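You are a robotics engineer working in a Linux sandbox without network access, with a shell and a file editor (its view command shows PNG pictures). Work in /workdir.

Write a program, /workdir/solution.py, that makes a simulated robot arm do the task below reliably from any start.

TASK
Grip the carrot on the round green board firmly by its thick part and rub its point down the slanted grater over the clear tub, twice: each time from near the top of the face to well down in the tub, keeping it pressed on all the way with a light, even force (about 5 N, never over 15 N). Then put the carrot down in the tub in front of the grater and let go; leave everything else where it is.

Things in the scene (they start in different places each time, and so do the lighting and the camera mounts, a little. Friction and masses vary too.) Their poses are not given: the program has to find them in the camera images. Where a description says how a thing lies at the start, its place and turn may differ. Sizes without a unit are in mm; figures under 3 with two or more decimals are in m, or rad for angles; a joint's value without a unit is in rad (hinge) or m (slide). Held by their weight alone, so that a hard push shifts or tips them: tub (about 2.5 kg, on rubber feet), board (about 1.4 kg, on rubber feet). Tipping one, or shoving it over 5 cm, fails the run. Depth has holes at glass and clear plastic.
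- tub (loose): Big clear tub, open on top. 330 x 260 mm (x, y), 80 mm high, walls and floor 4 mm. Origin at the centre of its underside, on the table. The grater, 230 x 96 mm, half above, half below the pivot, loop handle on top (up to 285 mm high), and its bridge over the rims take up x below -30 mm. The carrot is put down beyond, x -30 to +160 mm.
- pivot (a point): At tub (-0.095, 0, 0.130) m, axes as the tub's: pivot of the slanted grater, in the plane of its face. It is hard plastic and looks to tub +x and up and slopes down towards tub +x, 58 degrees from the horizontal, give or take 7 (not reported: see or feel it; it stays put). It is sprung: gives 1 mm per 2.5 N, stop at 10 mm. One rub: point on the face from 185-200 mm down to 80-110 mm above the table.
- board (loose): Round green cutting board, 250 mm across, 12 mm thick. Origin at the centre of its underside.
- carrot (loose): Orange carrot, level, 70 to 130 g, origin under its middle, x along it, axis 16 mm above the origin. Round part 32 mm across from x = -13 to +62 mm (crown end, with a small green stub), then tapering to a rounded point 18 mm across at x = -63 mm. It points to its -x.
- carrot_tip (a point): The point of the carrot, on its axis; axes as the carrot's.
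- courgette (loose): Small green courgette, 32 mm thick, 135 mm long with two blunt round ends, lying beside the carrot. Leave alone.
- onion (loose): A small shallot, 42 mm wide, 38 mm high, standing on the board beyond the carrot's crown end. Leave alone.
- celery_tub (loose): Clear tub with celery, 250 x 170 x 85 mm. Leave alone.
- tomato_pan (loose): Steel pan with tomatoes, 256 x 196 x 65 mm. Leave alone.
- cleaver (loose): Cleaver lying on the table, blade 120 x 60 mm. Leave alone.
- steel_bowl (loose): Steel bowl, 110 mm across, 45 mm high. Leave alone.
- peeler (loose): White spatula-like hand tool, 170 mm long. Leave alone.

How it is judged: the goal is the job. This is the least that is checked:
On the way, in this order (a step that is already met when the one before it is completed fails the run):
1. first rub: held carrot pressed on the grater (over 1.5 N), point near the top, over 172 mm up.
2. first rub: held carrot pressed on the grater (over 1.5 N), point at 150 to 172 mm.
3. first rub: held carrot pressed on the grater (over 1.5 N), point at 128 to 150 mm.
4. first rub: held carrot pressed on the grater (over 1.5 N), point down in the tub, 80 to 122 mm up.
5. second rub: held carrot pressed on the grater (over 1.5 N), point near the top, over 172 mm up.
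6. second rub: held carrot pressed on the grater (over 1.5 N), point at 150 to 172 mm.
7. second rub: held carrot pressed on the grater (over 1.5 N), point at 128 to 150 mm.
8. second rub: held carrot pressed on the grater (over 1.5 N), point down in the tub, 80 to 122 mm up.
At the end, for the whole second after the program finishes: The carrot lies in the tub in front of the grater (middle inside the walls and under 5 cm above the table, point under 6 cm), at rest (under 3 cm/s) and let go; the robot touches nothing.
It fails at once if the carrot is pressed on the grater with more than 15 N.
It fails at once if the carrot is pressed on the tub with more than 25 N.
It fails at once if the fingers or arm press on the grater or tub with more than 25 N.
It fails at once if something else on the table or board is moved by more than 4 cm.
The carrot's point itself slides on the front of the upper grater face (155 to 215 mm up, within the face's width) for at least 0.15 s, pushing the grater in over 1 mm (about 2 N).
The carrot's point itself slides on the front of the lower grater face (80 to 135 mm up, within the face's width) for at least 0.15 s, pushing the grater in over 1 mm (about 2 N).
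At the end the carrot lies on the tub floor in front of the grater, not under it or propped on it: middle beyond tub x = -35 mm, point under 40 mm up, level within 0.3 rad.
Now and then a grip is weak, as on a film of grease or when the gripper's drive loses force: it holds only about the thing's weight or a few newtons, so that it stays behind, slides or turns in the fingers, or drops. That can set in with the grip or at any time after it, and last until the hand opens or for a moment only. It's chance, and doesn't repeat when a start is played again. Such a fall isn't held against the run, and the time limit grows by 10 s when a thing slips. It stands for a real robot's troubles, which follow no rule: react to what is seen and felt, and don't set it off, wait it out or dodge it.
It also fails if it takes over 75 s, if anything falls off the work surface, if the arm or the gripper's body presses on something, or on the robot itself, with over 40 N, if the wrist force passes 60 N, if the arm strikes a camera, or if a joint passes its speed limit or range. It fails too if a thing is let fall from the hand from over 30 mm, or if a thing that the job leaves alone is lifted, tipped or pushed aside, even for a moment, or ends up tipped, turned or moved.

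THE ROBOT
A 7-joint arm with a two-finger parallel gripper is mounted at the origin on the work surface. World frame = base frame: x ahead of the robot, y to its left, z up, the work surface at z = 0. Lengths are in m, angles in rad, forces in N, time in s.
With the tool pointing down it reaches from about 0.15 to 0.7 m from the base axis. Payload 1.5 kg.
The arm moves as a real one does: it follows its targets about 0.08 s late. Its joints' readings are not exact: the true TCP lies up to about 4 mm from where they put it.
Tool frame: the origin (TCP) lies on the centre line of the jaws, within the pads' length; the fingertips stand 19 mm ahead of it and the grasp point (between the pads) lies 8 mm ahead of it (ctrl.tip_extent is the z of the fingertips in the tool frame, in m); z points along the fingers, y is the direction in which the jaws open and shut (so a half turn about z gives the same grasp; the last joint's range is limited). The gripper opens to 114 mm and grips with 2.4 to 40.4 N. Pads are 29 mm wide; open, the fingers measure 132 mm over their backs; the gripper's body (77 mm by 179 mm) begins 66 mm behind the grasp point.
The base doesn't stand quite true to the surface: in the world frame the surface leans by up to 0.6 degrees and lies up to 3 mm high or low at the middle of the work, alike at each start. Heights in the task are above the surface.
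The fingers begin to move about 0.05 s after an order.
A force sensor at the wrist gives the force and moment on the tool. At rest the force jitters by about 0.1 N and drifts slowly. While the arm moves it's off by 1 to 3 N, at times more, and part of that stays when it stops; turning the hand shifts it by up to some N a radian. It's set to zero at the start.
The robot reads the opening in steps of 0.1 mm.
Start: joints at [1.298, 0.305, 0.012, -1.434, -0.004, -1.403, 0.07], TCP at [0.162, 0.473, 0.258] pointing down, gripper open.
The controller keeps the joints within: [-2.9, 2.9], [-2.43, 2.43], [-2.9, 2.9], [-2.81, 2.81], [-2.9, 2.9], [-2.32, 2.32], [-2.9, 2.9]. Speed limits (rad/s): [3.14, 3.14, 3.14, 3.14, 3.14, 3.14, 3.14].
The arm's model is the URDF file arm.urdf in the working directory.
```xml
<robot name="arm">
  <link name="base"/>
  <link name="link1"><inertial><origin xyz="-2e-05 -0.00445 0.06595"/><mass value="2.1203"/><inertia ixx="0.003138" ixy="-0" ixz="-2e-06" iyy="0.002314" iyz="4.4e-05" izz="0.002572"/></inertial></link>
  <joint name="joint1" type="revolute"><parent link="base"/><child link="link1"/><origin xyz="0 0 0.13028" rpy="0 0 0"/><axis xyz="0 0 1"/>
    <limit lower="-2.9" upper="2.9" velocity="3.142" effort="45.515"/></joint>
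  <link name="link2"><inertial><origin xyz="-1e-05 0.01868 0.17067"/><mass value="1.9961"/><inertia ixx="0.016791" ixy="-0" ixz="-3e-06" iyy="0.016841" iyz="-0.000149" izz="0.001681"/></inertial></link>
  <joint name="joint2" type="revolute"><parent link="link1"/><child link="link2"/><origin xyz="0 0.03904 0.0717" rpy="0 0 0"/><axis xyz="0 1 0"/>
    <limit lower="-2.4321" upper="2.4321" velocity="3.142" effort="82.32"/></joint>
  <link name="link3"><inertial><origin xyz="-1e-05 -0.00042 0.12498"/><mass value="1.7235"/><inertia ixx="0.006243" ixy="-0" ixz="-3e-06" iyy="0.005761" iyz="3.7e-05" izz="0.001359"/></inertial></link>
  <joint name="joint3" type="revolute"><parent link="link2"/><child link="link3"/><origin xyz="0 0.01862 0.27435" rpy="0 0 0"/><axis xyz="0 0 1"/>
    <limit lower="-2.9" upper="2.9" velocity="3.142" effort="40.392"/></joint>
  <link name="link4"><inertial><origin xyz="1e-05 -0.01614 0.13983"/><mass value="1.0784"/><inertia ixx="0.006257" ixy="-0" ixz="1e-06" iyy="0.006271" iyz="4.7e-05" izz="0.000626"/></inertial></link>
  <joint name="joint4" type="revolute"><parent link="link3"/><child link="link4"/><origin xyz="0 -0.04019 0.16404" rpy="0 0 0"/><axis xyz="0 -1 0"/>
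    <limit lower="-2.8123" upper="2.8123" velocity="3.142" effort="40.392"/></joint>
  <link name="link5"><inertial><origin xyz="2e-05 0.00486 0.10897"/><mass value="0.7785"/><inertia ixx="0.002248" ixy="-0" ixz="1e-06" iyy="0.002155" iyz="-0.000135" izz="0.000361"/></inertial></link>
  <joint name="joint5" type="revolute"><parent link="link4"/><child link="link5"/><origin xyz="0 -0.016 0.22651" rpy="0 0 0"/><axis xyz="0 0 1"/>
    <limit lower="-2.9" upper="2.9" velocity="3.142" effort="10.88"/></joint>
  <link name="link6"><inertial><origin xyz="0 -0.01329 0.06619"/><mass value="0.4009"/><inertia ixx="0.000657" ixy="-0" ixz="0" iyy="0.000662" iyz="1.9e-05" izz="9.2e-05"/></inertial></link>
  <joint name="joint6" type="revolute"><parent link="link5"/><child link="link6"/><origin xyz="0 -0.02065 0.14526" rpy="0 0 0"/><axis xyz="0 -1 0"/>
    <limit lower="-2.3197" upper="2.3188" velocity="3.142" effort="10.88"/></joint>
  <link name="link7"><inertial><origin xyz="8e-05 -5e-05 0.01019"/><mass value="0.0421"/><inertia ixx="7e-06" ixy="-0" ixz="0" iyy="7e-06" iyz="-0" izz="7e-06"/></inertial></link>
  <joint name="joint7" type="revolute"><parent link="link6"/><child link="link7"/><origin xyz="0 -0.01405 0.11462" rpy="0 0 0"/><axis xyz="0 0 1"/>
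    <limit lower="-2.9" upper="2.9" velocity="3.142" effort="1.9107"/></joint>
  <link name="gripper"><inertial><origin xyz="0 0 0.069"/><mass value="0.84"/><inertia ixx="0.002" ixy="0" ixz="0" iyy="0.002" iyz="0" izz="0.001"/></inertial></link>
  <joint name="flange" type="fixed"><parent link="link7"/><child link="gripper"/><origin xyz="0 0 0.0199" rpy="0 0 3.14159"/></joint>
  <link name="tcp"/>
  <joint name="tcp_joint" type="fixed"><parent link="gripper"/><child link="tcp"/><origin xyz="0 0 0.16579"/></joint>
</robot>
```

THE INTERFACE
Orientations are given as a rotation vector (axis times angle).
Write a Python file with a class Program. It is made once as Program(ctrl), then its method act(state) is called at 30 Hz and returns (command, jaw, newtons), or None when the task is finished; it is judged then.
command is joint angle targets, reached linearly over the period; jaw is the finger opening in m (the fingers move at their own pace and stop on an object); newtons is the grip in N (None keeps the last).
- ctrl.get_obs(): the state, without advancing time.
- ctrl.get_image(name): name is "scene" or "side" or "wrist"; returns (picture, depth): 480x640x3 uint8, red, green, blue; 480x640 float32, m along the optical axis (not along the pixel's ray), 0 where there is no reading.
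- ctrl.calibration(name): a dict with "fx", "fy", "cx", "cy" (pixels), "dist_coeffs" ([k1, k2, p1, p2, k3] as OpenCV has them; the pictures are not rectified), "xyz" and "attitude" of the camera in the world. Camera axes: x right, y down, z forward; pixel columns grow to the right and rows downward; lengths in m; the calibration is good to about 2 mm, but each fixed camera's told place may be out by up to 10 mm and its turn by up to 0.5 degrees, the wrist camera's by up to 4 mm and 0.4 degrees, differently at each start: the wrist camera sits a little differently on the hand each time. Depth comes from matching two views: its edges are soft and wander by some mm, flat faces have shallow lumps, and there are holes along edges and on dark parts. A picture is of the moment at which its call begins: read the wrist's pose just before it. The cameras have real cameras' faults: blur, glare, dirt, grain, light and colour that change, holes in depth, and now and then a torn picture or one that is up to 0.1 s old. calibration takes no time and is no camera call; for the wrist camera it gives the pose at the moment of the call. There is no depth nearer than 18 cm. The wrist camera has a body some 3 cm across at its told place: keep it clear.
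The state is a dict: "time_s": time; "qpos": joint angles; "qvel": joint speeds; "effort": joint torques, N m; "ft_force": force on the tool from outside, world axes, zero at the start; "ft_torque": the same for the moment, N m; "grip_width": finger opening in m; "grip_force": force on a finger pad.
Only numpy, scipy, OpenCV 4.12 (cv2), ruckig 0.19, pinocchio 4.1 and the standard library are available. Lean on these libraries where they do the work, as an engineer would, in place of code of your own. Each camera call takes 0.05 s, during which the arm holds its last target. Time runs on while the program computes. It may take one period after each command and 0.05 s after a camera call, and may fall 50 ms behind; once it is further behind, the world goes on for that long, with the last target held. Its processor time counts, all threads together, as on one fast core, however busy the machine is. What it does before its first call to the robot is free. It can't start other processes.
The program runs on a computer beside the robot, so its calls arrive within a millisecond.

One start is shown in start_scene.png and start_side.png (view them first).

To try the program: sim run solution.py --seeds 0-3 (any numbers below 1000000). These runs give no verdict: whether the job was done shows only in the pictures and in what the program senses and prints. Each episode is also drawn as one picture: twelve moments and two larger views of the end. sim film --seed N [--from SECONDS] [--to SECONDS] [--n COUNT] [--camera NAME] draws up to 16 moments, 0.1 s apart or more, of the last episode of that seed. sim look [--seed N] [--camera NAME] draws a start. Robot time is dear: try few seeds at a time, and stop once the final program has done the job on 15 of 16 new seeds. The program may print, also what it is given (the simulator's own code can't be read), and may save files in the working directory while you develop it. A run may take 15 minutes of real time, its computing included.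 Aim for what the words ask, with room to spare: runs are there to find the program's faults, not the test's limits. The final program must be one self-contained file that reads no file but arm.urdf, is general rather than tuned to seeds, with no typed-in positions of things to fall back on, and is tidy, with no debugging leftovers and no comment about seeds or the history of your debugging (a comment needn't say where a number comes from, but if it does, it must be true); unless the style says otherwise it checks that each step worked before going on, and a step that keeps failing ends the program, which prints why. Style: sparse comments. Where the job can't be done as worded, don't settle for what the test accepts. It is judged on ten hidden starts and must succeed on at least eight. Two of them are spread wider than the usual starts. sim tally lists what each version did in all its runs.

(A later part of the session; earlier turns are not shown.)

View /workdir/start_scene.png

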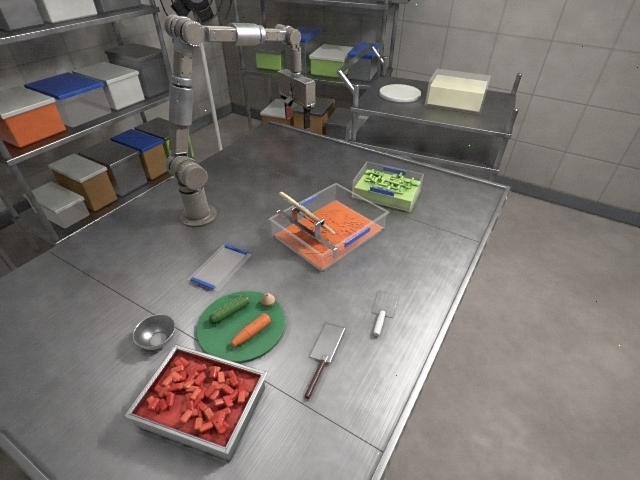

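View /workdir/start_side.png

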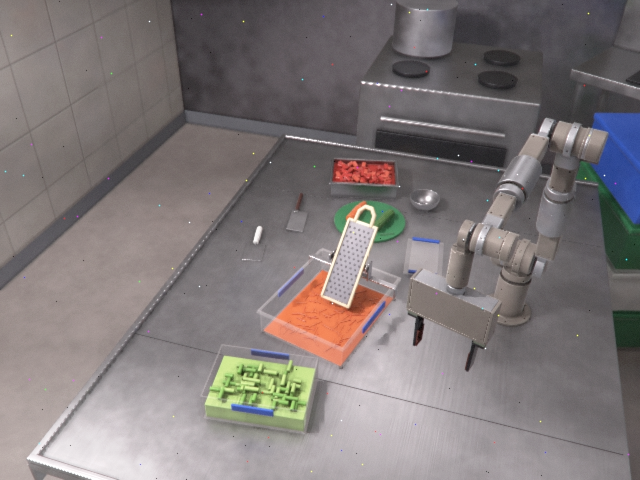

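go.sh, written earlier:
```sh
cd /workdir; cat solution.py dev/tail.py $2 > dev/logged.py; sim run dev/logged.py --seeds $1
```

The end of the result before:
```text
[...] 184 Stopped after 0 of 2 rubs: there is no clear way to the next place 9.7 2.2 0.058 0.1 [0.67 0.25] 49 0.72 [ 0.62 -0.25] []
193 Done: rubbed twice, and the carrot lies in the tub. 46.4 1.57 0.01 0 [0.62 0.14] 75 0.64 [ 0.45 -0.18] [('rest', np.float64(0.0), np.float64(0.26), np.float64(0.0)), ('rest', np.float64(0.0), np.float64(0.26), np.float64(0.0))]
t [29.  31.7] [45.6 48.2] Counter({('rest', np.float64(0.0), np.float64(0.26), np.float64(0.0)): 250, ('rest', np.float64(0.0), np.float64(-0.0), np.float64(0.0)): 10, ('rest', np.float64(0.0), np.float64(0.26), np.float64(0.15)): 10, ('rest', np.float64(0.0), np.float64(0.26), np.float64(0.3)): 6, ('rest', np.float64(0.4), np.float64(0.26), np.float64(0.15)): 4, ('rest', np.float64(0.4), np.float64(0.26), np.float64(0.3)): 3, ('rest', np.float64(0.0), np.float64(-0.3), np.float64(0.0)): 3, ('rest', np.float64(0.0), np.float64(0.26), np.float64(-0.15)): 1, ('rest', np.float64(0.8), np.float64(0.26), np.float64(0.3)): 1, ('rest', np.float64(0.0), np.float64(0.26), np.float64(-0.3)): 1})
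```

```bash
cd /workdir; cat > dev/ed.py <<'E'
s=open('solution.py').read()
def rep(a,b):
    global s
    assert s.count(a)==1,(s.count(a),a); s=s.replace(a,b)
def between(a,b,new):
    global s
    i=s.index(a);j=s.index(b,i); s=s[:i]+new+s[j:]
def save(): open('solution.py','w').write(s)
E
PYTHONPATH=dev python3 - <<'E'
from ed import *
between("    def ik(self","        for _ in range(40):",'''    def reaches(self, pose):
        """Whether a pose can be taken with something to spare in stretch and in the joints' ranges."""
        if np.linalg.norm(pose[:3] - self.wrist_length * hand_axes(pose)[:, 2] - self.shoulder) > self.reach:
            return False
        q = self.ik(pose, np.array([heading(pose), 0.5, 0, -1.4, 0, -1.24, heading(pose) - pose[3]]))
        return q is not None and np.all(np.abs(q) < self.limit - 0.15)

    def ik(self, pose, q):
        """Joint angles near q with the elbow up and joint 3 kept still, or None."""
        goal = hand_axes(pose)
''')
import ed,re
ed.s=re.sub(r"self\.arm\.ik\((\w+)\) is not None",r"self.arm.reaches(\1)",ed.s)
rep('''            vias = [np.r_[corner, start[3:] + share * (goal[3:] - start[3:])]
                    for corner, share in zip(corners, (0.3, 0.8))]
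''','''            vias = [np.r_[corner, start[3:] + share * (goal[3:] - start[3:])]
                    for corner, share in zip(corners, (0.3, 0.8))]
            for via in vias:
                via[3] = np.clip(via[3], heading(via) - 2.5, heading(via) + 2.5)
''')
rep("def rub_pose(self, height, roll)","def rub_pose(self, height, turn, roll)")
rep("tub.yaw + np.pi, -0.1, roll)","tub.yaw + np.pi + turn, -0.1, roll)")
rep('''        for roll in (0, 0.15, -0.15, 0.3, -0.3, 0.45, -0.45):
            line = [self.rub_pose(height, roll)''','''        for roll, turn in itertools.product((0, 0.15, -0.15, 0.3, -0.3, 0.45, -0.45), (0, 0.15, 0.3, -0.15, -0.3)):
            line = [self.rub_pose(height, turn, roll)''')
rep('''        for margin, jaw in ((0.010, 0.06), (0.005, 0.048), (0.001, 0.042)):
            for sense, roll, back, pitch in itertools.product(
                    (1, -1), (0, 0.25, -0.25, 0.45, -0.45), (0.012, 0.028, 0.044), (0.26, 0.0, 0.5, -0.3)):
''','''        rolls = (0, 0.15, -0.15, 0.3, -0.3, 0.45, -0.45)
        for_rubbing = list(itertools.product((1,), (0.012, 0.028), rolls, (0.26, 0.0, 0.5)))
        for_moving = list(itertools.product((1, -1), (0.012, 0.028, 0.044), rolls, (0.0, 0.26, 0.5, -0.3)))
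        spaces = ((0.008, 0.06), (0.005, 0.048))
        for grasps, (margin, jaw) in [*itertools.product((for_rubbing, for_moving), spaces), (for_moving, (0.001, 0.042))]:
            for sense, back, roll, pitch in grasps:
''')
rep('''                if dip < 0.023 and clearance(pose, obstacles, jaw, swept=True) > margin:
                    above = shifted(pose, -APPROACH * hand_axes(pose)[:, 2])
                    if self.arm.reaches(pose) and self.arm.reaches(above):
                        return pose, jaw
''','''                if (dip < 0.024 and clearance(pose, obstacles, jaw, swept=True) > margin and self.arm.reaches(pose)
                        and self.arm.reaches(shifted(pose, -APPROACH * hand_axes(pose)[:, 2]))):
                    return pose, jaw
''')
rep("        top, bottom = self.rub_line()\n","        top, bottom = (self.rub_pose(height, *attitude) for height in (RUB_TOP, RUB_BOTTOM))\n")
rep("        yield from self.travel(shifted(self.rub_line()[0], STAND_OFF * normal))","        attitude = self.rub_attitude()\n        yield from self.travel(shifted(self.rub_pose(RUB_TOP, *attitude), STAND_OFF * normal))")
rep("def rub_line(self)","def rub_attitude(self)")
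rep("                return line\n","                return turn, roll\n")
save()
E
grep -n "arm.ik" solution.py; sed -i 's/round(wrap(p\[3\]-T.yaw-np.pi),1),round(p\[4\],2),p\[5\]/*map(float,(round(wrap(p[3]-T.yaw-np.pi),1),round(p[4],2),p[5]))/' dev/kin.py; OMP_NUM_THREADS=1 OPENBLAS_NUM_THREADS=1 python3 dev/kin.py 400
```

```text
407:        q = self.arm.ik(pose, self.q)
Counter({'Done: rubbed twice, and the carrot lies in the tub.': 394, 'Stopped after 0 of 2 rubs: there is no clear way to the next place': 4, 'Stopped after 0 of 2 rubs: the grater is out of reach': 1, 'Stopped after 1 of 2 rubs: there is no clear way to the next place': 1})
65 Stopped after 0 of 2 rubs: there is no clear way to the next place 8.4 1.33 0.074 0.1 [0.54 0.16] 51 0.56 [ 0.65 -0.17] []
193 Done: rubbed twice, and the carrot lies in the tub. 46.4 1.57 0.01 0 [0.62 0.14] 75 0.64 [ 0.45 -0.18] [('rest', 0.0, 0.26, 0.0), ('rest', 0.0, 0.26, 0.0)]
230 Stopped after 0 of 2 rubs: the grater is out of reach 0 0 1 0 [0.68 0.31] 48 0.74 [ 0.53 -0.1 ] []
285 Stopped after 0 of 2 rubs: there is no clear way to the next place 9.7 1.88 0.009 0 [0.69 0.12] 50 0.7 [ 0.49 -0.13] []
295 Stopped after 1 of 2 rubs: there is no clear way to the next place 25.0 2.07 0.04 0.0 [0.69 0.29] 56 0.75 [ 0.49 -0.23] [('rest', 0.8, 0.26, 0.3)]
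326 Stopped after 0 of 2 rubs: there is no clear way to the next place 2.0 1.21 0.124 0.1 [0.67 0.3 ] 51 0.73 [ 0.54 -0.15] []
395 Stopped after 0 of 2 rubs: there is no clear way to the next place 12.9 1.28 0.02 0.0 [0.67 0.2 ] 52 0.7 [ 0.62 -0.14] []
t [29.1 35.6] [46.  50.1] Counter({('rest', 0.0, 0.26, 0.0): 451, ('rest', 0.0, 0.0, 0.0): 39, ('rest', 0.4, 0.26, 0.0): 21, ('rest', 0.0, 0.26, -0.15): 19, ('rest', 0.0, 0.26, 0.15): 15, ('rest', 0.0, 0.26, 0.3): 13, ('rest', 0.4, 0.26, 0.3): 10, ('rest', 0.4, 0.26, 0.15): 9, ('rest', 0.0, 0.26, -0.3): 4, ('rest', 0.0, -0.0, 0.15): 3, ('rest', 0.0, 0.0, -0.15): 3, ('rest', 0.8, 0.26, 0.3): 2, ('rest', 0.4, -0.0, 0.0): 2})
```

```bash
cd /workdir; PYTHONPATH=dev python3 - <<'E'
from ed import *
between("        side = np.sign(self.tub.local(np.zeros(3))[1])\n        order","        yield [at_height(start, 0.36)",'''        order = 1 if self.tub.local(start[:3])[0] < self.tub.local(goal[:3])[0] else -1
        near = self.tub.near_side()
        detours = [[(-0.25, 0.20), (0.03, 0.20)], [(-0.33, 0.22), (0.06, 0.22)], [(-0.42, 0.25), (0.10, 0.25)],
                   [(-0.36, -0.15), (-0.36, 0.22), (0.06, 0.22)], [(-0.25, -0.20), (0.03, -0.20)]]
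        for corners in detours:
            vias = [np.r_[self.tub.world(x, near * y, CARRY_HEIGHT), start[3:] + share * (goal[3:] - start[3:])]
                    for (x, y), share in zip(corners[::order], np.linspace(0.3, 0.8, len(corners)))]
            for via in vias:
                via[3] = np.clip(via[3], heading(via) - 2.5, heading(via) + 2.5)
            yield [rise, *vias, fall]
''')
import ed
ed.s=ed.s.replace("side = np.sign(self.tub.local(np.zeros(3))[1])","side = self.tub.near_side()")
rep("    def holds(self",'''    def near_side(self):
        return np.sign(self.local(np.zeros(3))[1])

    def holds(self''')
rep("round the grater on the robot's side, and over it","round the grater, and over it")
between("        yield from self.travel(self.first_usable(","        yield from self.wait(0.3)",'''        poses = (hand_pose(self.tub.world(x, side * y, 0.25), self.tub.yaw, -0.2, -3 * side * y)
                 for x, y in itertools.product((-0.01, -0.05), (0, 0.04, 0.08, 0.12)))
        pose = next((pose for pose in poses if self.room(pose) > 0.03 and self.arm.reaches(pose)), None)
        if pose is None:
            raise Failure("the grater is out of reach")
        yield from self.travel(pose)
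''')
between("    def first_usable","    # Seeing","")
save()
E
OMP_NUM_THREADS=1 OPENBLAS_NUM_THREADS=1 python3 dev/kin.py 400; sh dev/go.sh 2,4,6,7
```

```text
Counter({'Done: rubbed twice, and the carrot lies in the tub.': 397, 'Stopped after 0 of 2 rubs: there is no clear way to the next place': 2, 'Stopped after 1 of 2 rubs: there is no clear way to the next place': 1})
193 Done: rubbed twice, and the carrot lies in the tub. 46.4 1.57 0.01 0 [0.62 0.14] 75 0.64 [ 0.45 -0.18] [('rest', 0.0, 0.26, 0.0), ('rest', 0.0, 0.26, 0.0)]
230 Stopped after 0 of 2 rubs: there is no clear way to the next place 2.1 1.27 0.077 0.1 [0.68 0.31] 48 0.74 [ 0.53 -0.1 ] []
285 Done: rubbed twice, and the carrot lies in the tub. 47.6 1.88 0.009 0.0 [0.69 0.12] 50 0.7 [ 0.49 -0.13] [('rest', 0.0, -0.0, 0.0), ('rest', 0.0, 0.0, 0.0)]
295 Stopped after 1 of 2 rubs: there is no clear way to the next place 25.0 2.07 0.04 0.1 [0.69 0.29] 56 0.75 [ 0.49 -0.23] [('rest', 0.8, 0.26, 0.3)]
326 Stopped after 0 of 2 rubs: there is no clear way to the next place 2.0 1.21 0.124 0.1 [0.67 0.3 ] 51 0.73 [ 0.54 -0.15] []
t [29.25 35.6 ] [46.1 50.1] Counter({('rest', 0.0, 0.26, 0.0): 452, ('rest', 0.0, 0.0, 0.0): 43, ('rest', 0.4, 0.26, 0.0): 21, ('rest', 0.0, 0.26, -0.15): 19, ('rest', 0.0, 0.26, 0.15): 15, ('rest', 0.0, 0.26, 0.3): 13, ('rest', 0.4, 0.26, 0.3): 11, ('rest', 0.4, 0.26, 0.15): 9, ('rest', 0.0, 0.26, -0.3): 4, ('rest', 0.0, -0.0, 0.15): 3, ('rest', 0.0, 0.0, -0.15): 3, ('rest', 0.8, 0.26, 0.3): 2, ('rest', 0.4, -0.0, 0.0): 2})
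seed 2: ran (34.25 s)
  peaks (forces smoothed over 0.04 s; joint_speed as a share of its limit): {'wrist_N': 6.89, 'joint_speed': 0.58}
  printed:
    rub t=16.5 F 4.3/5.2/6.1 surf -0.4->0.0
    rub t=24.1 F 4.4/5.3/6.4 surf -0.5->0.0
    Done: rubbed twice, and the carrot lies in the tub.
    fit1.9 fit0.6 fit0.6 tip-2 tip+1 tip+1 tip+1 tip+1 fit0.6 fit0.6
    data/r_007.pkl (array([ 0.505,  0.272, -0.005]), array([64. , 59.2]), array([ 0.53, -0.17,  0.01]))
seed 4: ran (35.28 s, 0.06 s of it while the program computed)
  peaks (forces smoothed over 0.04 s; joint_speed as a share of its limit): {'wrist_N': 7.98, 'joint_speed': 0.52}
  printed:
    rub t=17.0 F 4.0/5.1/6.3 surf 0.0->-0.1
    rub t=24.7 F 3.9/5.9/7.5 surf -0.1->0.3
    Done: rubbed twice, and the carrot lies in the tub.
    fit2.0 fit0.5 fit0.6 tip+0 tip+1 tip+1 tip+1 tip+1 fit0.6 fit3.7 fit0.6
    data/r_008.pkl (array([ 0.651,  0.266, -0.007]), array([63.4, 59.4]), array([ 0.61, -0.14,  0.01]))
seed 6: ran (32.92 s)
  peaks (forces smoothed over 0.04 s; joint_speed as a share of its limit): {'wrist_N': 8.43, 'joint_speed': 0.56}
  printed:
    rub t=15.3 F 3.8/4.9/5.7 surf 0.3->0.4
    rub t=22.8 F 4.4/5.0/5.8 surf 0.4->0.5
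    Done: rubbed twice, and the carrot lies in the tub.
    fit1.7 fit0.6 fit0.5 tip+0 tip+1 tip+1 tip+1 tip+1 fit0.6 fit0.6
    data/r_006.pkl (array([ 0.66 ,  0.255, -0.003]), array([70.8, 64.3]), array([ 0.6 , -0.14,  0.01]))
seed 7: ran (34.93 s, 0.12 s of it while the program computed)
  peaks (forces smoothed over 0.04 s; joint_speed as a share of its limit): {'wrist_N': 5.85, 'joint_speed': 0.52}
  printed:
    rub t=16.6 F 4.2/5.0/5.6 surf 0.2->-0.0
    rub t=24.6 F 4.2/5.1/5.8 surf 0.3->0.1
    Done: rubbed twice, and the carrot lies in the tub.
    fit1.9 fit0.6 fit0.6 tip+0 tip+0 tip+0 tip+0 tip+0 fit0.6 fit0.6 fit1.1
    data/r_005.pkl (array([ 0.555,  0.187, -0.004]), array([67.7, 55.4]), array([ 0.58, -0.21,  0.01]))
seed 2 drawn, picture: /workdir/pics/film_15_2.png
seed 4 drawn, picture: /workdir/pics/film_15_4.png
seed 6 drawn, picture: /workdir/pics/film_15_6.png
seed 7 drawn, picture: /workdir/pics/film_15_7.png
4 run
```

```bash
cd /workdir; python3 - <<'E'
s=open('dev/pl.py').read()
s=s[:s.index("out=[]")]+'''out=[]
for n in sys.argv[1:]:
    d=pickle.load(open('data/r_%03d.pkl'%int(n),'rb'));L=d['log'];T=d['tub'];R=d['rubs']
    i0=R[0][0]-40;i1=R[-1][1]+30
    Z=np.array([([R[0]]+[m for m in R if m[0]-40<=i])[-1][2] for i in range(i0,i1)])
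    S=L[i0:i1];t=[s['time_s'] for s in S];B=np.array([T['normal'],T['uphill'],T['axes'][:,1]]).T
    F=(np.array([s['ft_force'] for s in S])-Z)@B
    P=np.array([arm.fk(s['qpos'])[0] for s in S]);C=np.array([arm.fk(s['cmd'])[0] for s in S]);ref=R[0][3][:3]
    out+=[panel(t,F.T,-2,9,f'{n} F normal(red) uphill(green) across(blue)',H=200),panel(t,[-(C-ref)@B[:,0]*1e3,-(P-ref)@B[:,0]*1e3,(P[:,2]-ref[2])*50+4],-2,6,'depth cmd(red) measured(green) mm; z/20 blue',H=160)]
cv2.imwrite('pics/a.png',np.vstack(out))
'''
open('dev/pl.py','w').write(s)
E
python3 dev/pl.py 8 7 6
cat > dev/t3.py <<'E'
import sys;sys.path.insert(0,'.')
from u import *
from solution import *
d=pickle.load(open('data/r_005.pkl','rb'));T=Tub.__new__(Tub);T.__dict__.update(d['tub'])
i=d['img'][-1];v=View(*i['a'])
for p in clusters(v.points(.017,.12,v.orange),.005)[:6]:
    if len(p)>30: c,m=fit_carrot(p);print(len(p),T.local(c.middle),c.ahead@T.axes,m,np.sqrt(np.linalg.eigvalsh(np.cov(p.T))))
E
python3 dev/t3.py
```

View /workdir/pics/a.png

```text
2757 [ 0.0603 -0.0024  0.0203] [-1.      0.0035  0.0019] 0.0005604841716123101 [0.0031 0.0079 0.0334]
43 [-0.0117 -0.0077  0.026 ] [-0.0604 -0.9967  0.0552] 0.001124506346007159 [0.0004 0.0042 0.0283]
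```

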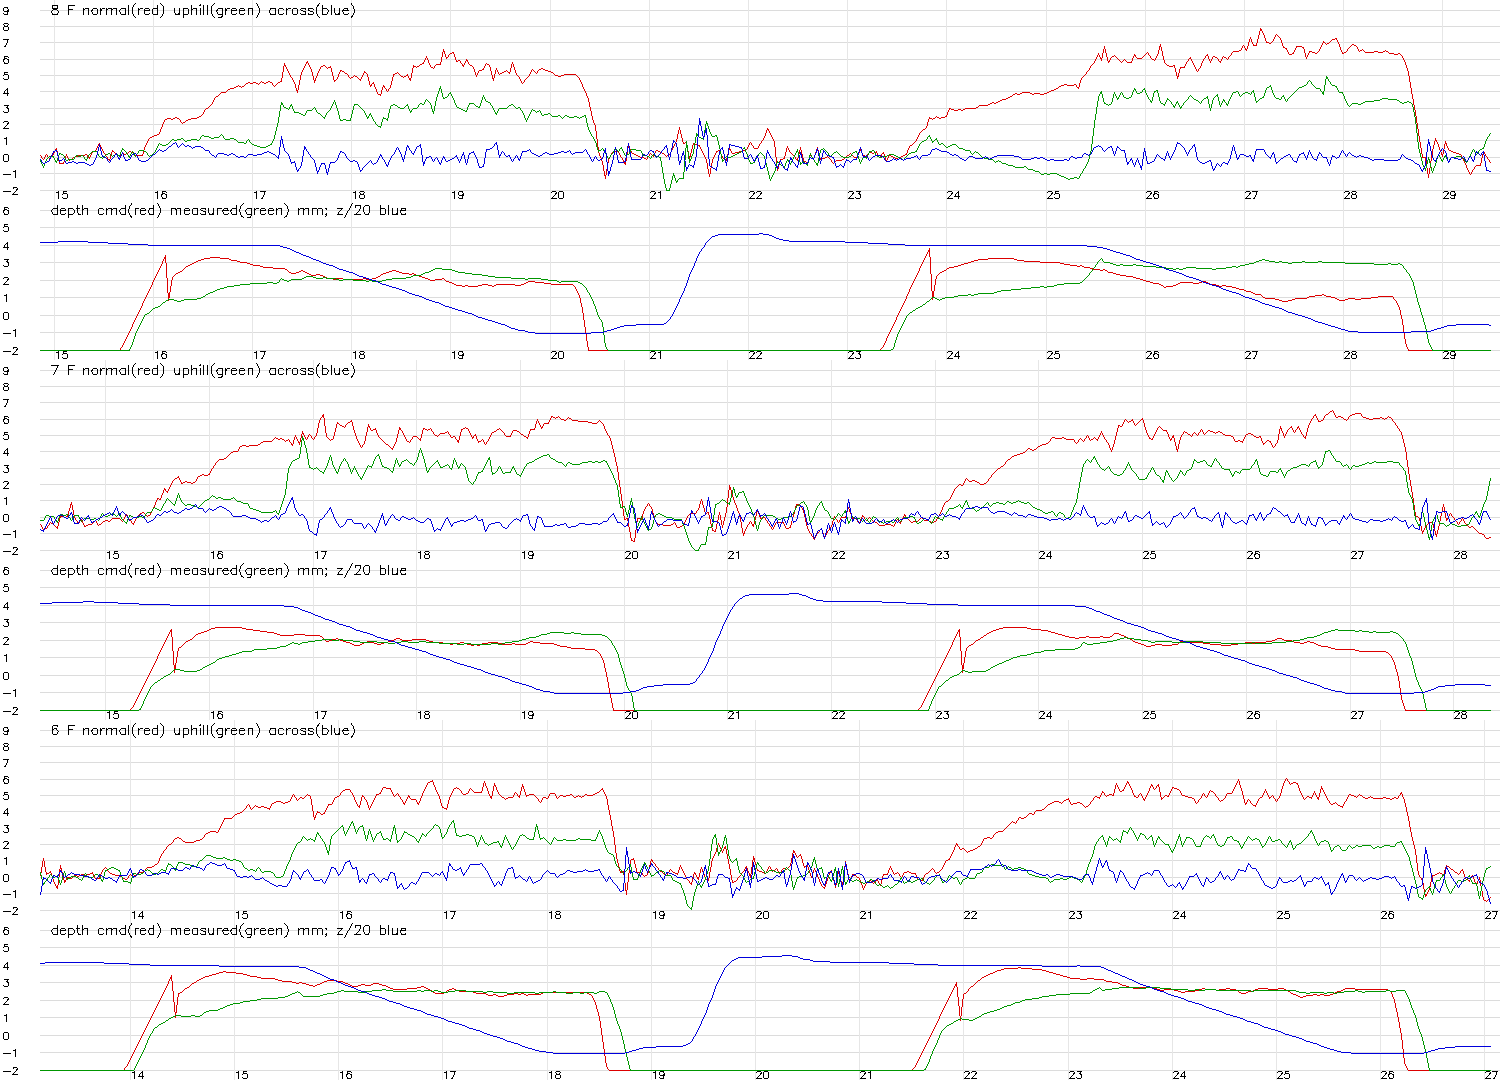

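```bash
cd /workdir; PYTHONPATH=dev python3 - <<'E'
from ed import *
rep("push += 0.08 * (2 * (RUB_FORCE - reading) / SPRING - push)","push += 0.035 * (5 * (RUB_FORCE - reading) / SPRING - push)")
rep('''        x, y, z = np.moveaxis(self.xyz, 2, 0)
        self.valid''','''        self.origin, self.focal = np.asarray(cal["xyz"]), cal["fx"]
        x, y, z = np.moveaxis(self.xyz, 2, 0)
        self.valid''')
rep('''        if len(points) < 40:
            break
''','''        area = np.sum((points - view.origin) ** 2) / view.focal ** 2
        if len(points) < 40 or area < 0.001:
            continue
''')
rep('''        doubt = 0.007 if self.first_touch is not None or self.refine_face() else 0.015
''','''        if self.face_offset is None and self.refine_face():
            self.face_offset = 0.0
        doubt = 0.015 if self.face_offset is None else 0.007
''')
rep('''        if self.first_touch is None:
            self.first_touch = surface
''','''        if self.face_offset is not None and abs(surface - self.face_offset) > 0.004:
            raise Retry("the carrot's point is not where it should be")
        self.face_offset = surface
''')
import ed
ed.s=ed.s.replace("self.first_touch = None  # where the face was first felt with this grip","self.face_offset = None  # where the face is felt with this grip, beyond where it is seen").replace("self.held = None        #","self.held = None  #").replace("first_touch","face_offset")
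save()
E
cat > dev/inj.py <<'E'

_L = Program
class Program(_L):
    def __init__(s, ctrl):
        super().__init__(ctrl); s.t0 = None; s.over = False; s.n = 0
        for i, sc in enumerate(open('dev/scen.txt').read().split()):
            try: os.mkdir('dev/claim/%d' % i); break
            except OSError: pass
        print('SCENARIO', sc); s.sc = sc.split(':')   # where:rubs:delay:kind:duration
    def act(s, st):
        if st['grip_force'] > 1: st = dict(st, grip_force=40.0)
        return super().act(st)
    def inject(s, w, r):
        key, rubs, delay, kind, dur = s.sc; t = s.state['time_s']
        if s.t0 is None and key in w and s.rubs == int(rubs): s.t0 = t + float(delay); print('inject at %.1f' % s.t0)
        if s.t0 and t > s.t0 and not s.over:
            if t > s.t0 + float(dur) or r[1] > 0.03: s.over = True; return (r[0], r[1], r[2])
            return (r[0], 0.036, r[2]) if kind == 'drop' else (r[0], r[1], 2.4)
        return r
E
cat > dev/scn.sh <<'E'
cd /workdir; rm -rf dev/claim; mkdir dev/claim; S=$1; shift; echo "$@" > dev/scen.txt; sh dev/go.sh $S dev/inj.py
E
sh dev/scn.sh 8-11 press_along:0:2.2:weak:99 rub/travel:0:1.2:drop:0.4 press_along:1:2.0:drop:0.4 lift/wait:0:0:weak:99
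```

```text
seed 8: ran (34.03 s)
  peaks (forces smoothed over 0.04 s; joint_speed as a share of its limit): {'wrist_N': 6.61, 'joint_speed': 0.57}
  printed:
    SCENARIO press_along:1:2.0:drop:0.4
    rub t=16.3 F 3.9/5.1/6.0 surf 1.1->0.9
    inject at 21.3
    24.2 s: the carrot's point did not meet the grater; letting go and looking again.
    Stopped after 1 of 2 rubs: the carrot was not found within reach
    fit1.6 fit0.6 fit0.6 tip+0 tip+0 tip+0 tip+1
    data/r_010.pkl (array([ 0.533,  0.205, -0.004]), array([82. , 62.7]), array([ 0.51, -0.31,  0.01]))
seed 9: ran (50.15 s, 0.05 s of it while the program computed)
  peaks (forces smoothed over 0.04 s; joint_speed as a share of its limit): {'wrist_N': 6.23, 'joint_speed': 0.54}
  printed:
    SCENARIO lift/wait:0:0:weak:99
    inject at 9.1
    rub t=16.1 F 2.7/4.1/5.1 surf 1.1->4.3
    17.1 s: the carrot gave way in the fingers; letting go and looking again.
    rub t=32.3 F 4.4/5.1/6.0 surf 2.8->3.1
    rub t=40.1 F 4.6/5.2/6.2 surf 2.7->3.0
    Done: rubbed twice, and the carrot lies in the tub.
    fit1.9 fit0.6 fit0.6 tip-1 tip+1 fit0.6 fit0.6 tip+2 tip-2 tip-3 tip-2 tip-3 fit0.6 fit0.5
    data/r_012.pkl (array([ 0.585,  0.175, -0.004]), array([81.5, 60.5]), array([ 0.54, -0.19,  0.01]))
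seed 10: ran (51.18 s, 0.05 s of it while the program computed)
  peaks (forces smoothed over 0.04 s; joint_speed as a share of its limit): {'wrist_N': 6.13, 'joint_speed': 0.58}
  printed:
    SCENARIO press_along:0:2.2:weak:99
    inject at 17.7
    rub t=16.3 F 1.9/4.9/6.1 surf -0.1->3.1
    18.6 s: the carrot gave way in the fingers; letting go and looking again.
    rub t=33.5 F 4.3/5.3/6.1 surf 1.1->1.2
    rub t=41.2 F 4.6/5.3/6.1 surf 0.9->1.0
    Done: rubbed twice, and the carrot lies in the tub.
    fit1.9 fit0.6 fit0.6 tip+0 tip+0 fit0.6 fit0.6 tip+2 tip-1 tip-1 tip-1 tip-1 fit0.6 fit0.6
    data/r_011.pkl (array([ 0.601,  0.199, -0.007]), array([65.1, 58.1]), array([ 0.5 , -0.13,  0.  ]))
seed 11: ran (18.54 s, 0.09 s of it while the program computed)
  peaks (forces smoothed over 0.04 s; joint_speed as a share of its limit): {'wrist_N': 2.57, 'joint_speed': 0.73}
  printed:
    SCENARIO rub/travel:0:1.2:drop:0.4
    inject at 10.1
    13.0 s: the carrot is slipping out or gone; letting go and looking again.
    Stopped after 0 of 2 rubs: there is no clear way to the next place
    fit1.6 fit0.6 fit0.6 tip+0 fit1.6 fit0.5 fit0.6
    data/r_009.pkl (array([ 0.515,  0.205, -0.004]), array([62.6, 53.2]), array([ 0.65, -0.22,  0.01]))
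seed 8 drawn, picture: /workdir/pics/film_19_8.png
seed 9 drawn, picture: /workdir/pics/film_19_9.png
seed 10 drawn, picture: /workdir/pics/film_19_10.png
seed 11 drawn, picture: /workdir/pics/film_19_11.png
4 run
```

View /workdir/pics/film_19_8.png

View /workdir/pics/film_19_11.png

```bash
cd /workdir; python3 dev/tl.py 9 | tail -12;python3 dev/tl.py 10 | tail -22; python3 dev/tl.py 12 | sed -n 18,45p; python3 dev/im.py 10 12
```

View /workdir/pics/b.png

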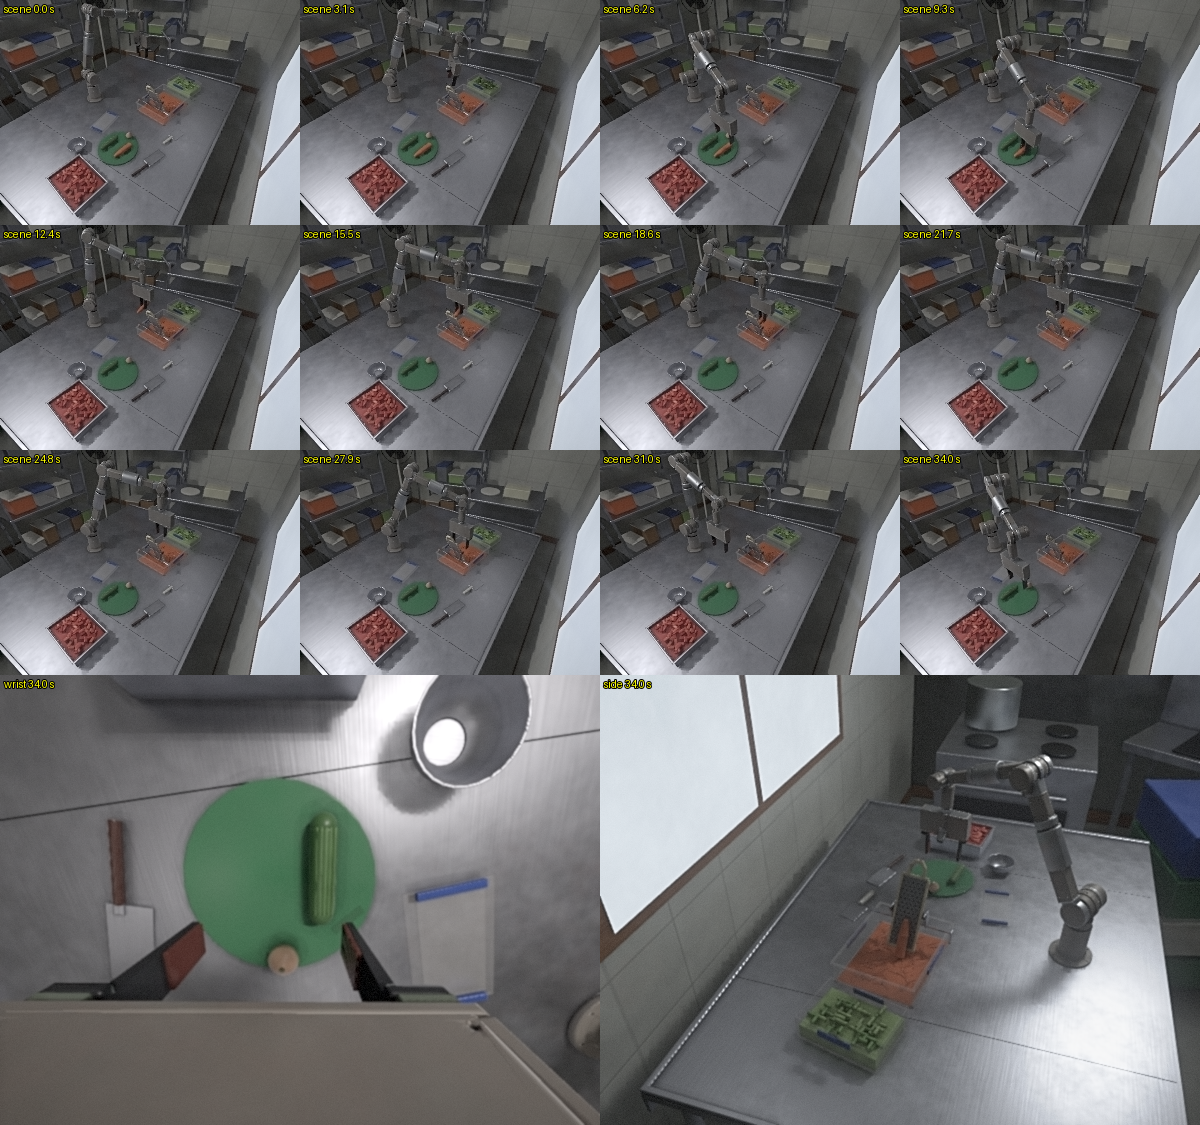

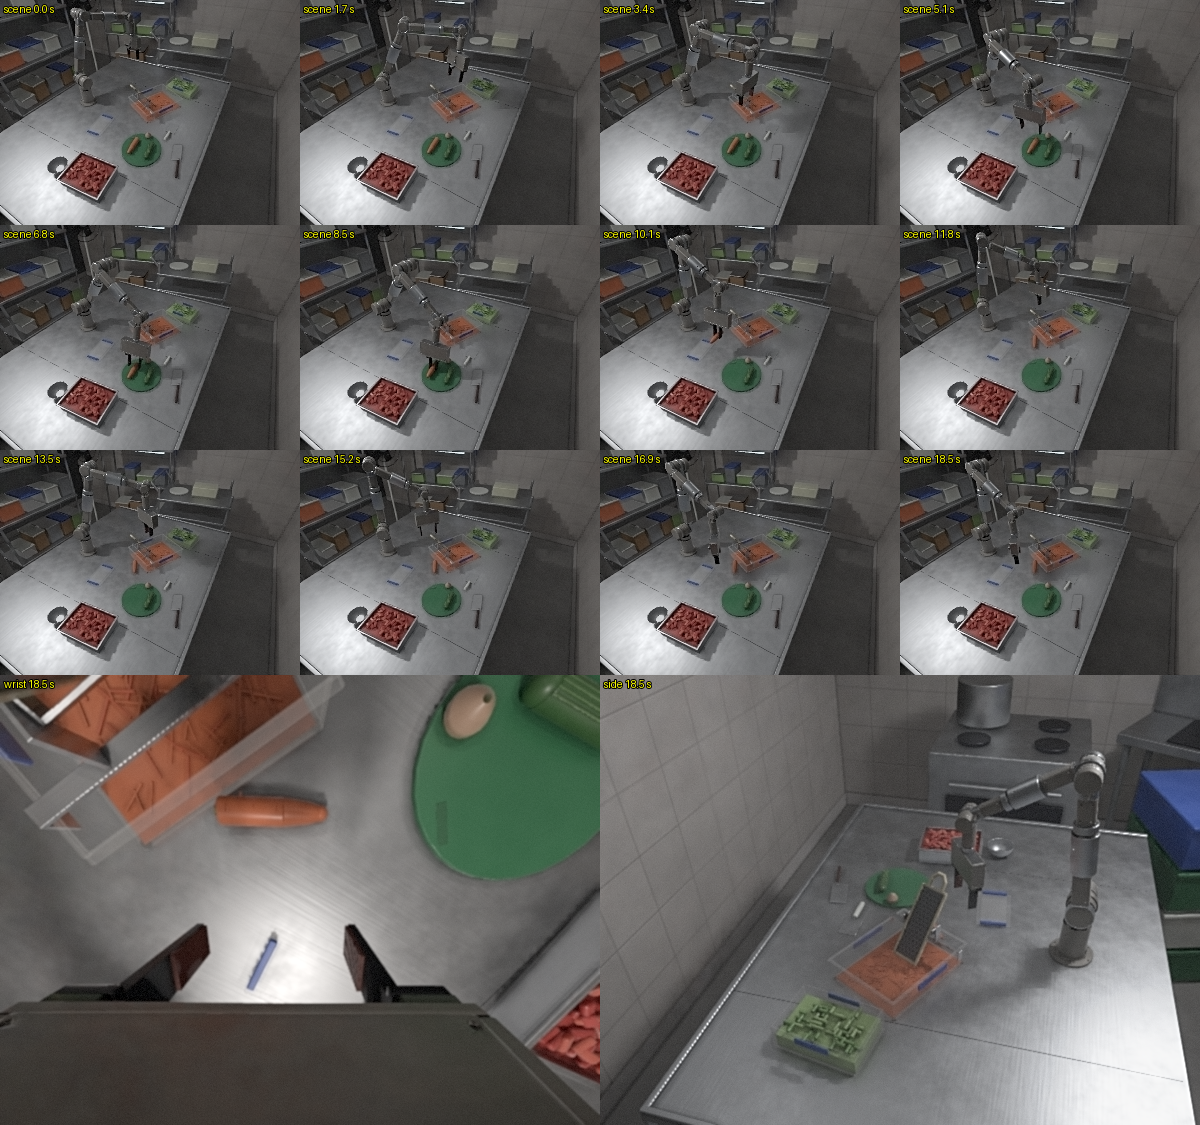

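```text
6.3 reach_for/settled_force                       w=60.0 f=0.0 [ 0.585 -0.213  0.052 -1.49   0.262  0.   ]
6.5 reach_for/move_until_stopped                  w=60.0 f=0.0 [ 0.585 -0.213  0.052 -1.49   0.262  0.   ]
7.5 reach_for/wait                                w=60.0 f=0.0 [ 0.586 -0.221  0.023 -1.49   0.262  0.   ]
7.7 lift                                          w=60.0 f=0.0 [ 0.586 -0.221  0.023 -1.49   0.262  0.   ]
8.0 lift/wait                                     w=31.5 f=40.0 [ 0.586 -0.221  0.023 -1.49   0.262  0.   ]
8.2 lift/move                                     w=31.5 f=40.0 [ 0.586 -0.221  0.023 -1.49   0.262  0.   ]
8.8 lift/wait                                     w=31.5 f=40.0 [ 0.586 -0.221  0.053 -1.49   0.262  0.   ]
8.9 rub/travel                                    w=31.5 f=40.0 [ 0.586 -0.221  0.053 -1.49   0.262  0.   ]
12.9 rub/wait                                      w=0.5 f=0.0 [ 0.491  0.157  0.233 -2.049 -0.1    0.   ]
13.1 put_down                                      w=0.5 f=0.0 [ 0.491  0.157  0.233 -2.049 -0.1    0.   ]
13.7 locate/look_down_at/travel                    w=51.5 f=0.0 [ 0.491  0.157  0.233 -2.049 -0.1    0.   ]
16.7 locate/look_down_at/wait                      w=114.0 f=0.0 [ 0.363 -0.064  0.126  0.55   0.     0.   ]
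13.6 rub/move                                      w=31.5 f=40.0 [ 0.528  0.165  0.23  -1.711 -0.1    0.   ]
14.1 rub/wait                                      w=31.5 f=40.0 [ 0.526  0.153  0.222 -1.711 -0.1    0.   ]
14.2 rub/settled_force                             w=31.5 f=40.0 [ 0.526  0.153  0.222 -1.711 -0.1    0.   ]
14.4 rub/move_until_stopped                        w=31.5 f=40.0 [ 0.526  0.153  0.222 -1.711 -0.1    0.   ]
15.5 rub/press_along/press_along/press             w=31.5 f=40.0 [ 0.525  0.144  0.217 -1.711 -0.1    0.   ]
19.3 rub/move                                      w=31.5 f=40.0 [ 0.532  0.195  0.117 -1.711 -0.1    0.   ]
20.0 rub/travel                                    w=31.5 f=40.0 [ 0.535  0.213  0.127 -1.711 -0.1    0.   ]
20.9 rub/wait                                      w=31.5 f=40.0 [ 0.528  0.169  0.23  -1.711 -0.1    0.   ]
21.0 rub/move                                      w=31.5 f=40.0 [ 0.528  0.169  0.23  -1.711 -0.1    0.   ]
21.6 rub/wait                                      w=36.0 f=0.0 [ 0.526  0.153  0.222 -1.711 -0.1    0.   ]
21.7 rub/settled_force                             w=36.0 f=0.0 [ 0.526  0.153  0.222 -1.711 -0.1    0.   ]
21.9 rub/move_until_stopped                        w=23.7 f=0.0 [ 0.526  0.153  0.222 -1.711 -0.1    0.   ]
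23.6 rub/move                                      w=0.5 f=0.0 [ 0.524  0.138  0.214 -1.711 -0.1    0.   ]
24.2 put_down                                      w=0.5 f=0.0 [ 0.528  0.169  0.23  -1.711 -0.1    0.   ]
24.7 locate/look_down_at/travel                    w=50.6 f=0.0 [ 0.528  0.169  0.23  -1.711 -0.1    0.   ]
25.7 locate/look_down_at/wait                      w=114.0 f=0.0 [ 0.53   0.286  0.126 -1.711  0.     0.   ]
26.4 locate/look_down_at/travel                    w=114.0 f=0.0 [ 0.53   0.286  0.126 -1.711  0.     0.   ]
27.2 locate/look_down_at/wait                      w=114.0 f=0.0 [ 0.516  0.184  0.126 -1.711  0.     0.   ]
27.8 locate/look_down_at/travel                    w=114.0 f=0.0 [ 0.516  0.184  0.126 -1.711  0.     0.   ]
28.6 locate/look_down_at/wait                      w=114.0 f=0.0 [ 0.53   0.286  0.126 -1.711  0.     0.   ]
29.2 locate/look_down_at/travel                    w=114.0 f=0.0 [ 0.53   0.286  0.126 -1.711  0.     0.   ]
32.1 locate/look_down_at/wait                      w=114.0 f=0.0 [ 0.497 -0.277  0.126 -1.711  0.     0.   ]
14.0 rub/settled_force                             w=31.9 f=40.0 [ 0.577  0.119  0.222 -1.718 -0.1    0.   ]
14.2 rub/move_until_stopped                        w=31.9 f=40.0 [ 0.577  0.119  0.222 -1.718 -0.1    0.   ]
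15.3 rub/press_along/press_along/press             w=31.9 f=40.0 [ 0.576  0.111  0.217 -1.718 -0.1    0.   ]
16.6 rub/move                                      w=32.0 f=40.0 [ 0.576  0.115  0.2   -1.718 -0.1    0.   ]
17.1 put_down/travel                               w=31.9 f=40.0 [ 0.581  0.145  0.217 -1.718 -0.1    0.   ]
18.1 put_down/move                                 w=31.9 f=40.0 [ 0.595  0.245  0.108 -1.718  0.26   0.   ]
18.4 put_down/settled_force                        w=31.9 f=40.0 [ 0.595  0.245  0.108 -1.718  0.26   0.   ]
18.6 put_down/move_until_stopped                   w=31.9 f=40.0 [ 0.595  0.245  0.108 -1.718  0.26   0.   ]
21.8 put_down                                      w=31.5 f=40.0 [ 0.596  0.244  0.02  -1.718  0.26   0.   ]
22.1 put_down/wait                                 w=50.8 f=0.0 [ 0.596  0.244  0.02  -1.718  0.26   0.   ]
22.2 put_down/move                                 w=52.0 f=0.0 [ 0.596  0.244  0.02  -1.718  0.26   0.   ]
23.0 locate/look_down_at/travel                    w=52.0 f=0.0 [ 0.598  0.259  0.078 -1.718  0.26   0.   ]
23.7 locate/look_down_at/wait                      w=113.6 f=0.0 [ 0.586  0.276  0.126 -1.718  0.     0.   ]
24.1 reach_for/travel                              w=114.0 f=0.0 [ 0.586  0.276  0.126 -1.718  0.     0.   ]
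24.8 reach_for/move                                w=60.1 f=0.0 [ 0.599  0.265  0.077 -1.726  0.269  0.   ]
25.4 reach_for/settled_force                       w=60.0 f=0.0 [ 0.598  0.257  0.048 -1.726  0.269  0.   ]
25.6 reach_for/move_until_stopped                  w=60.0 f=0.0 [ 0.598  0.257  0.048 -1.726  0.269  0.   ]
26.6 reach_for/wait                                w=60.0 f=0.0 [ 0.596  0.249  0.019 -1.726  0.269  0.   ]
26.7 lift                                          w=60.0 f=0.0 [ 0.596  0.249  0.019 -1.726  0.269  0.   ]
27.1 lift/wait                                     w=31.5 f=40.0 [ 0.596  0.249  0.019 -1.726  0.269  0.   ]
27.2 lift/move                                     w=31.5 f=40.0 [ 0.596  0.249  0.019 -1.726  0.269  0.   ]
27.8 lift/wait                                     w=31.5 f=40.0 [ 0.596  0.249  0.049 -1.726  0.269  0.   ]
28.0 rub/travel                                    w=31.5 f=40.0 [ 0.596  0.249  0.049 -1.726  0.269  0.   ]
29.1 rub/wait                                      w=31.5 f=40.0 [ 0.579  0.137  0.231 -1.718 -0.1    0.   ]
29.4 rub/move                                      w=31.5 f=40.0 [ 0.579  0.137  0.231 -1.718 -0.1    0.   ]
29.9 rub/wait                                      w=31.5 f=40.0 [ 0.577  0.122  0.223 -1.718 -0.1    0.   ]
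30.0 rub/settled_force                             w=31.5 f=40.0 [ 0.577  0.122  0.223 -1.718 -0.1    0.   ]
30.2 rub/move_until_stopped                        w=31.5 f=40.0 [ 0.577  0.122  0.223 -1.718 -0.1    0.   ]
```

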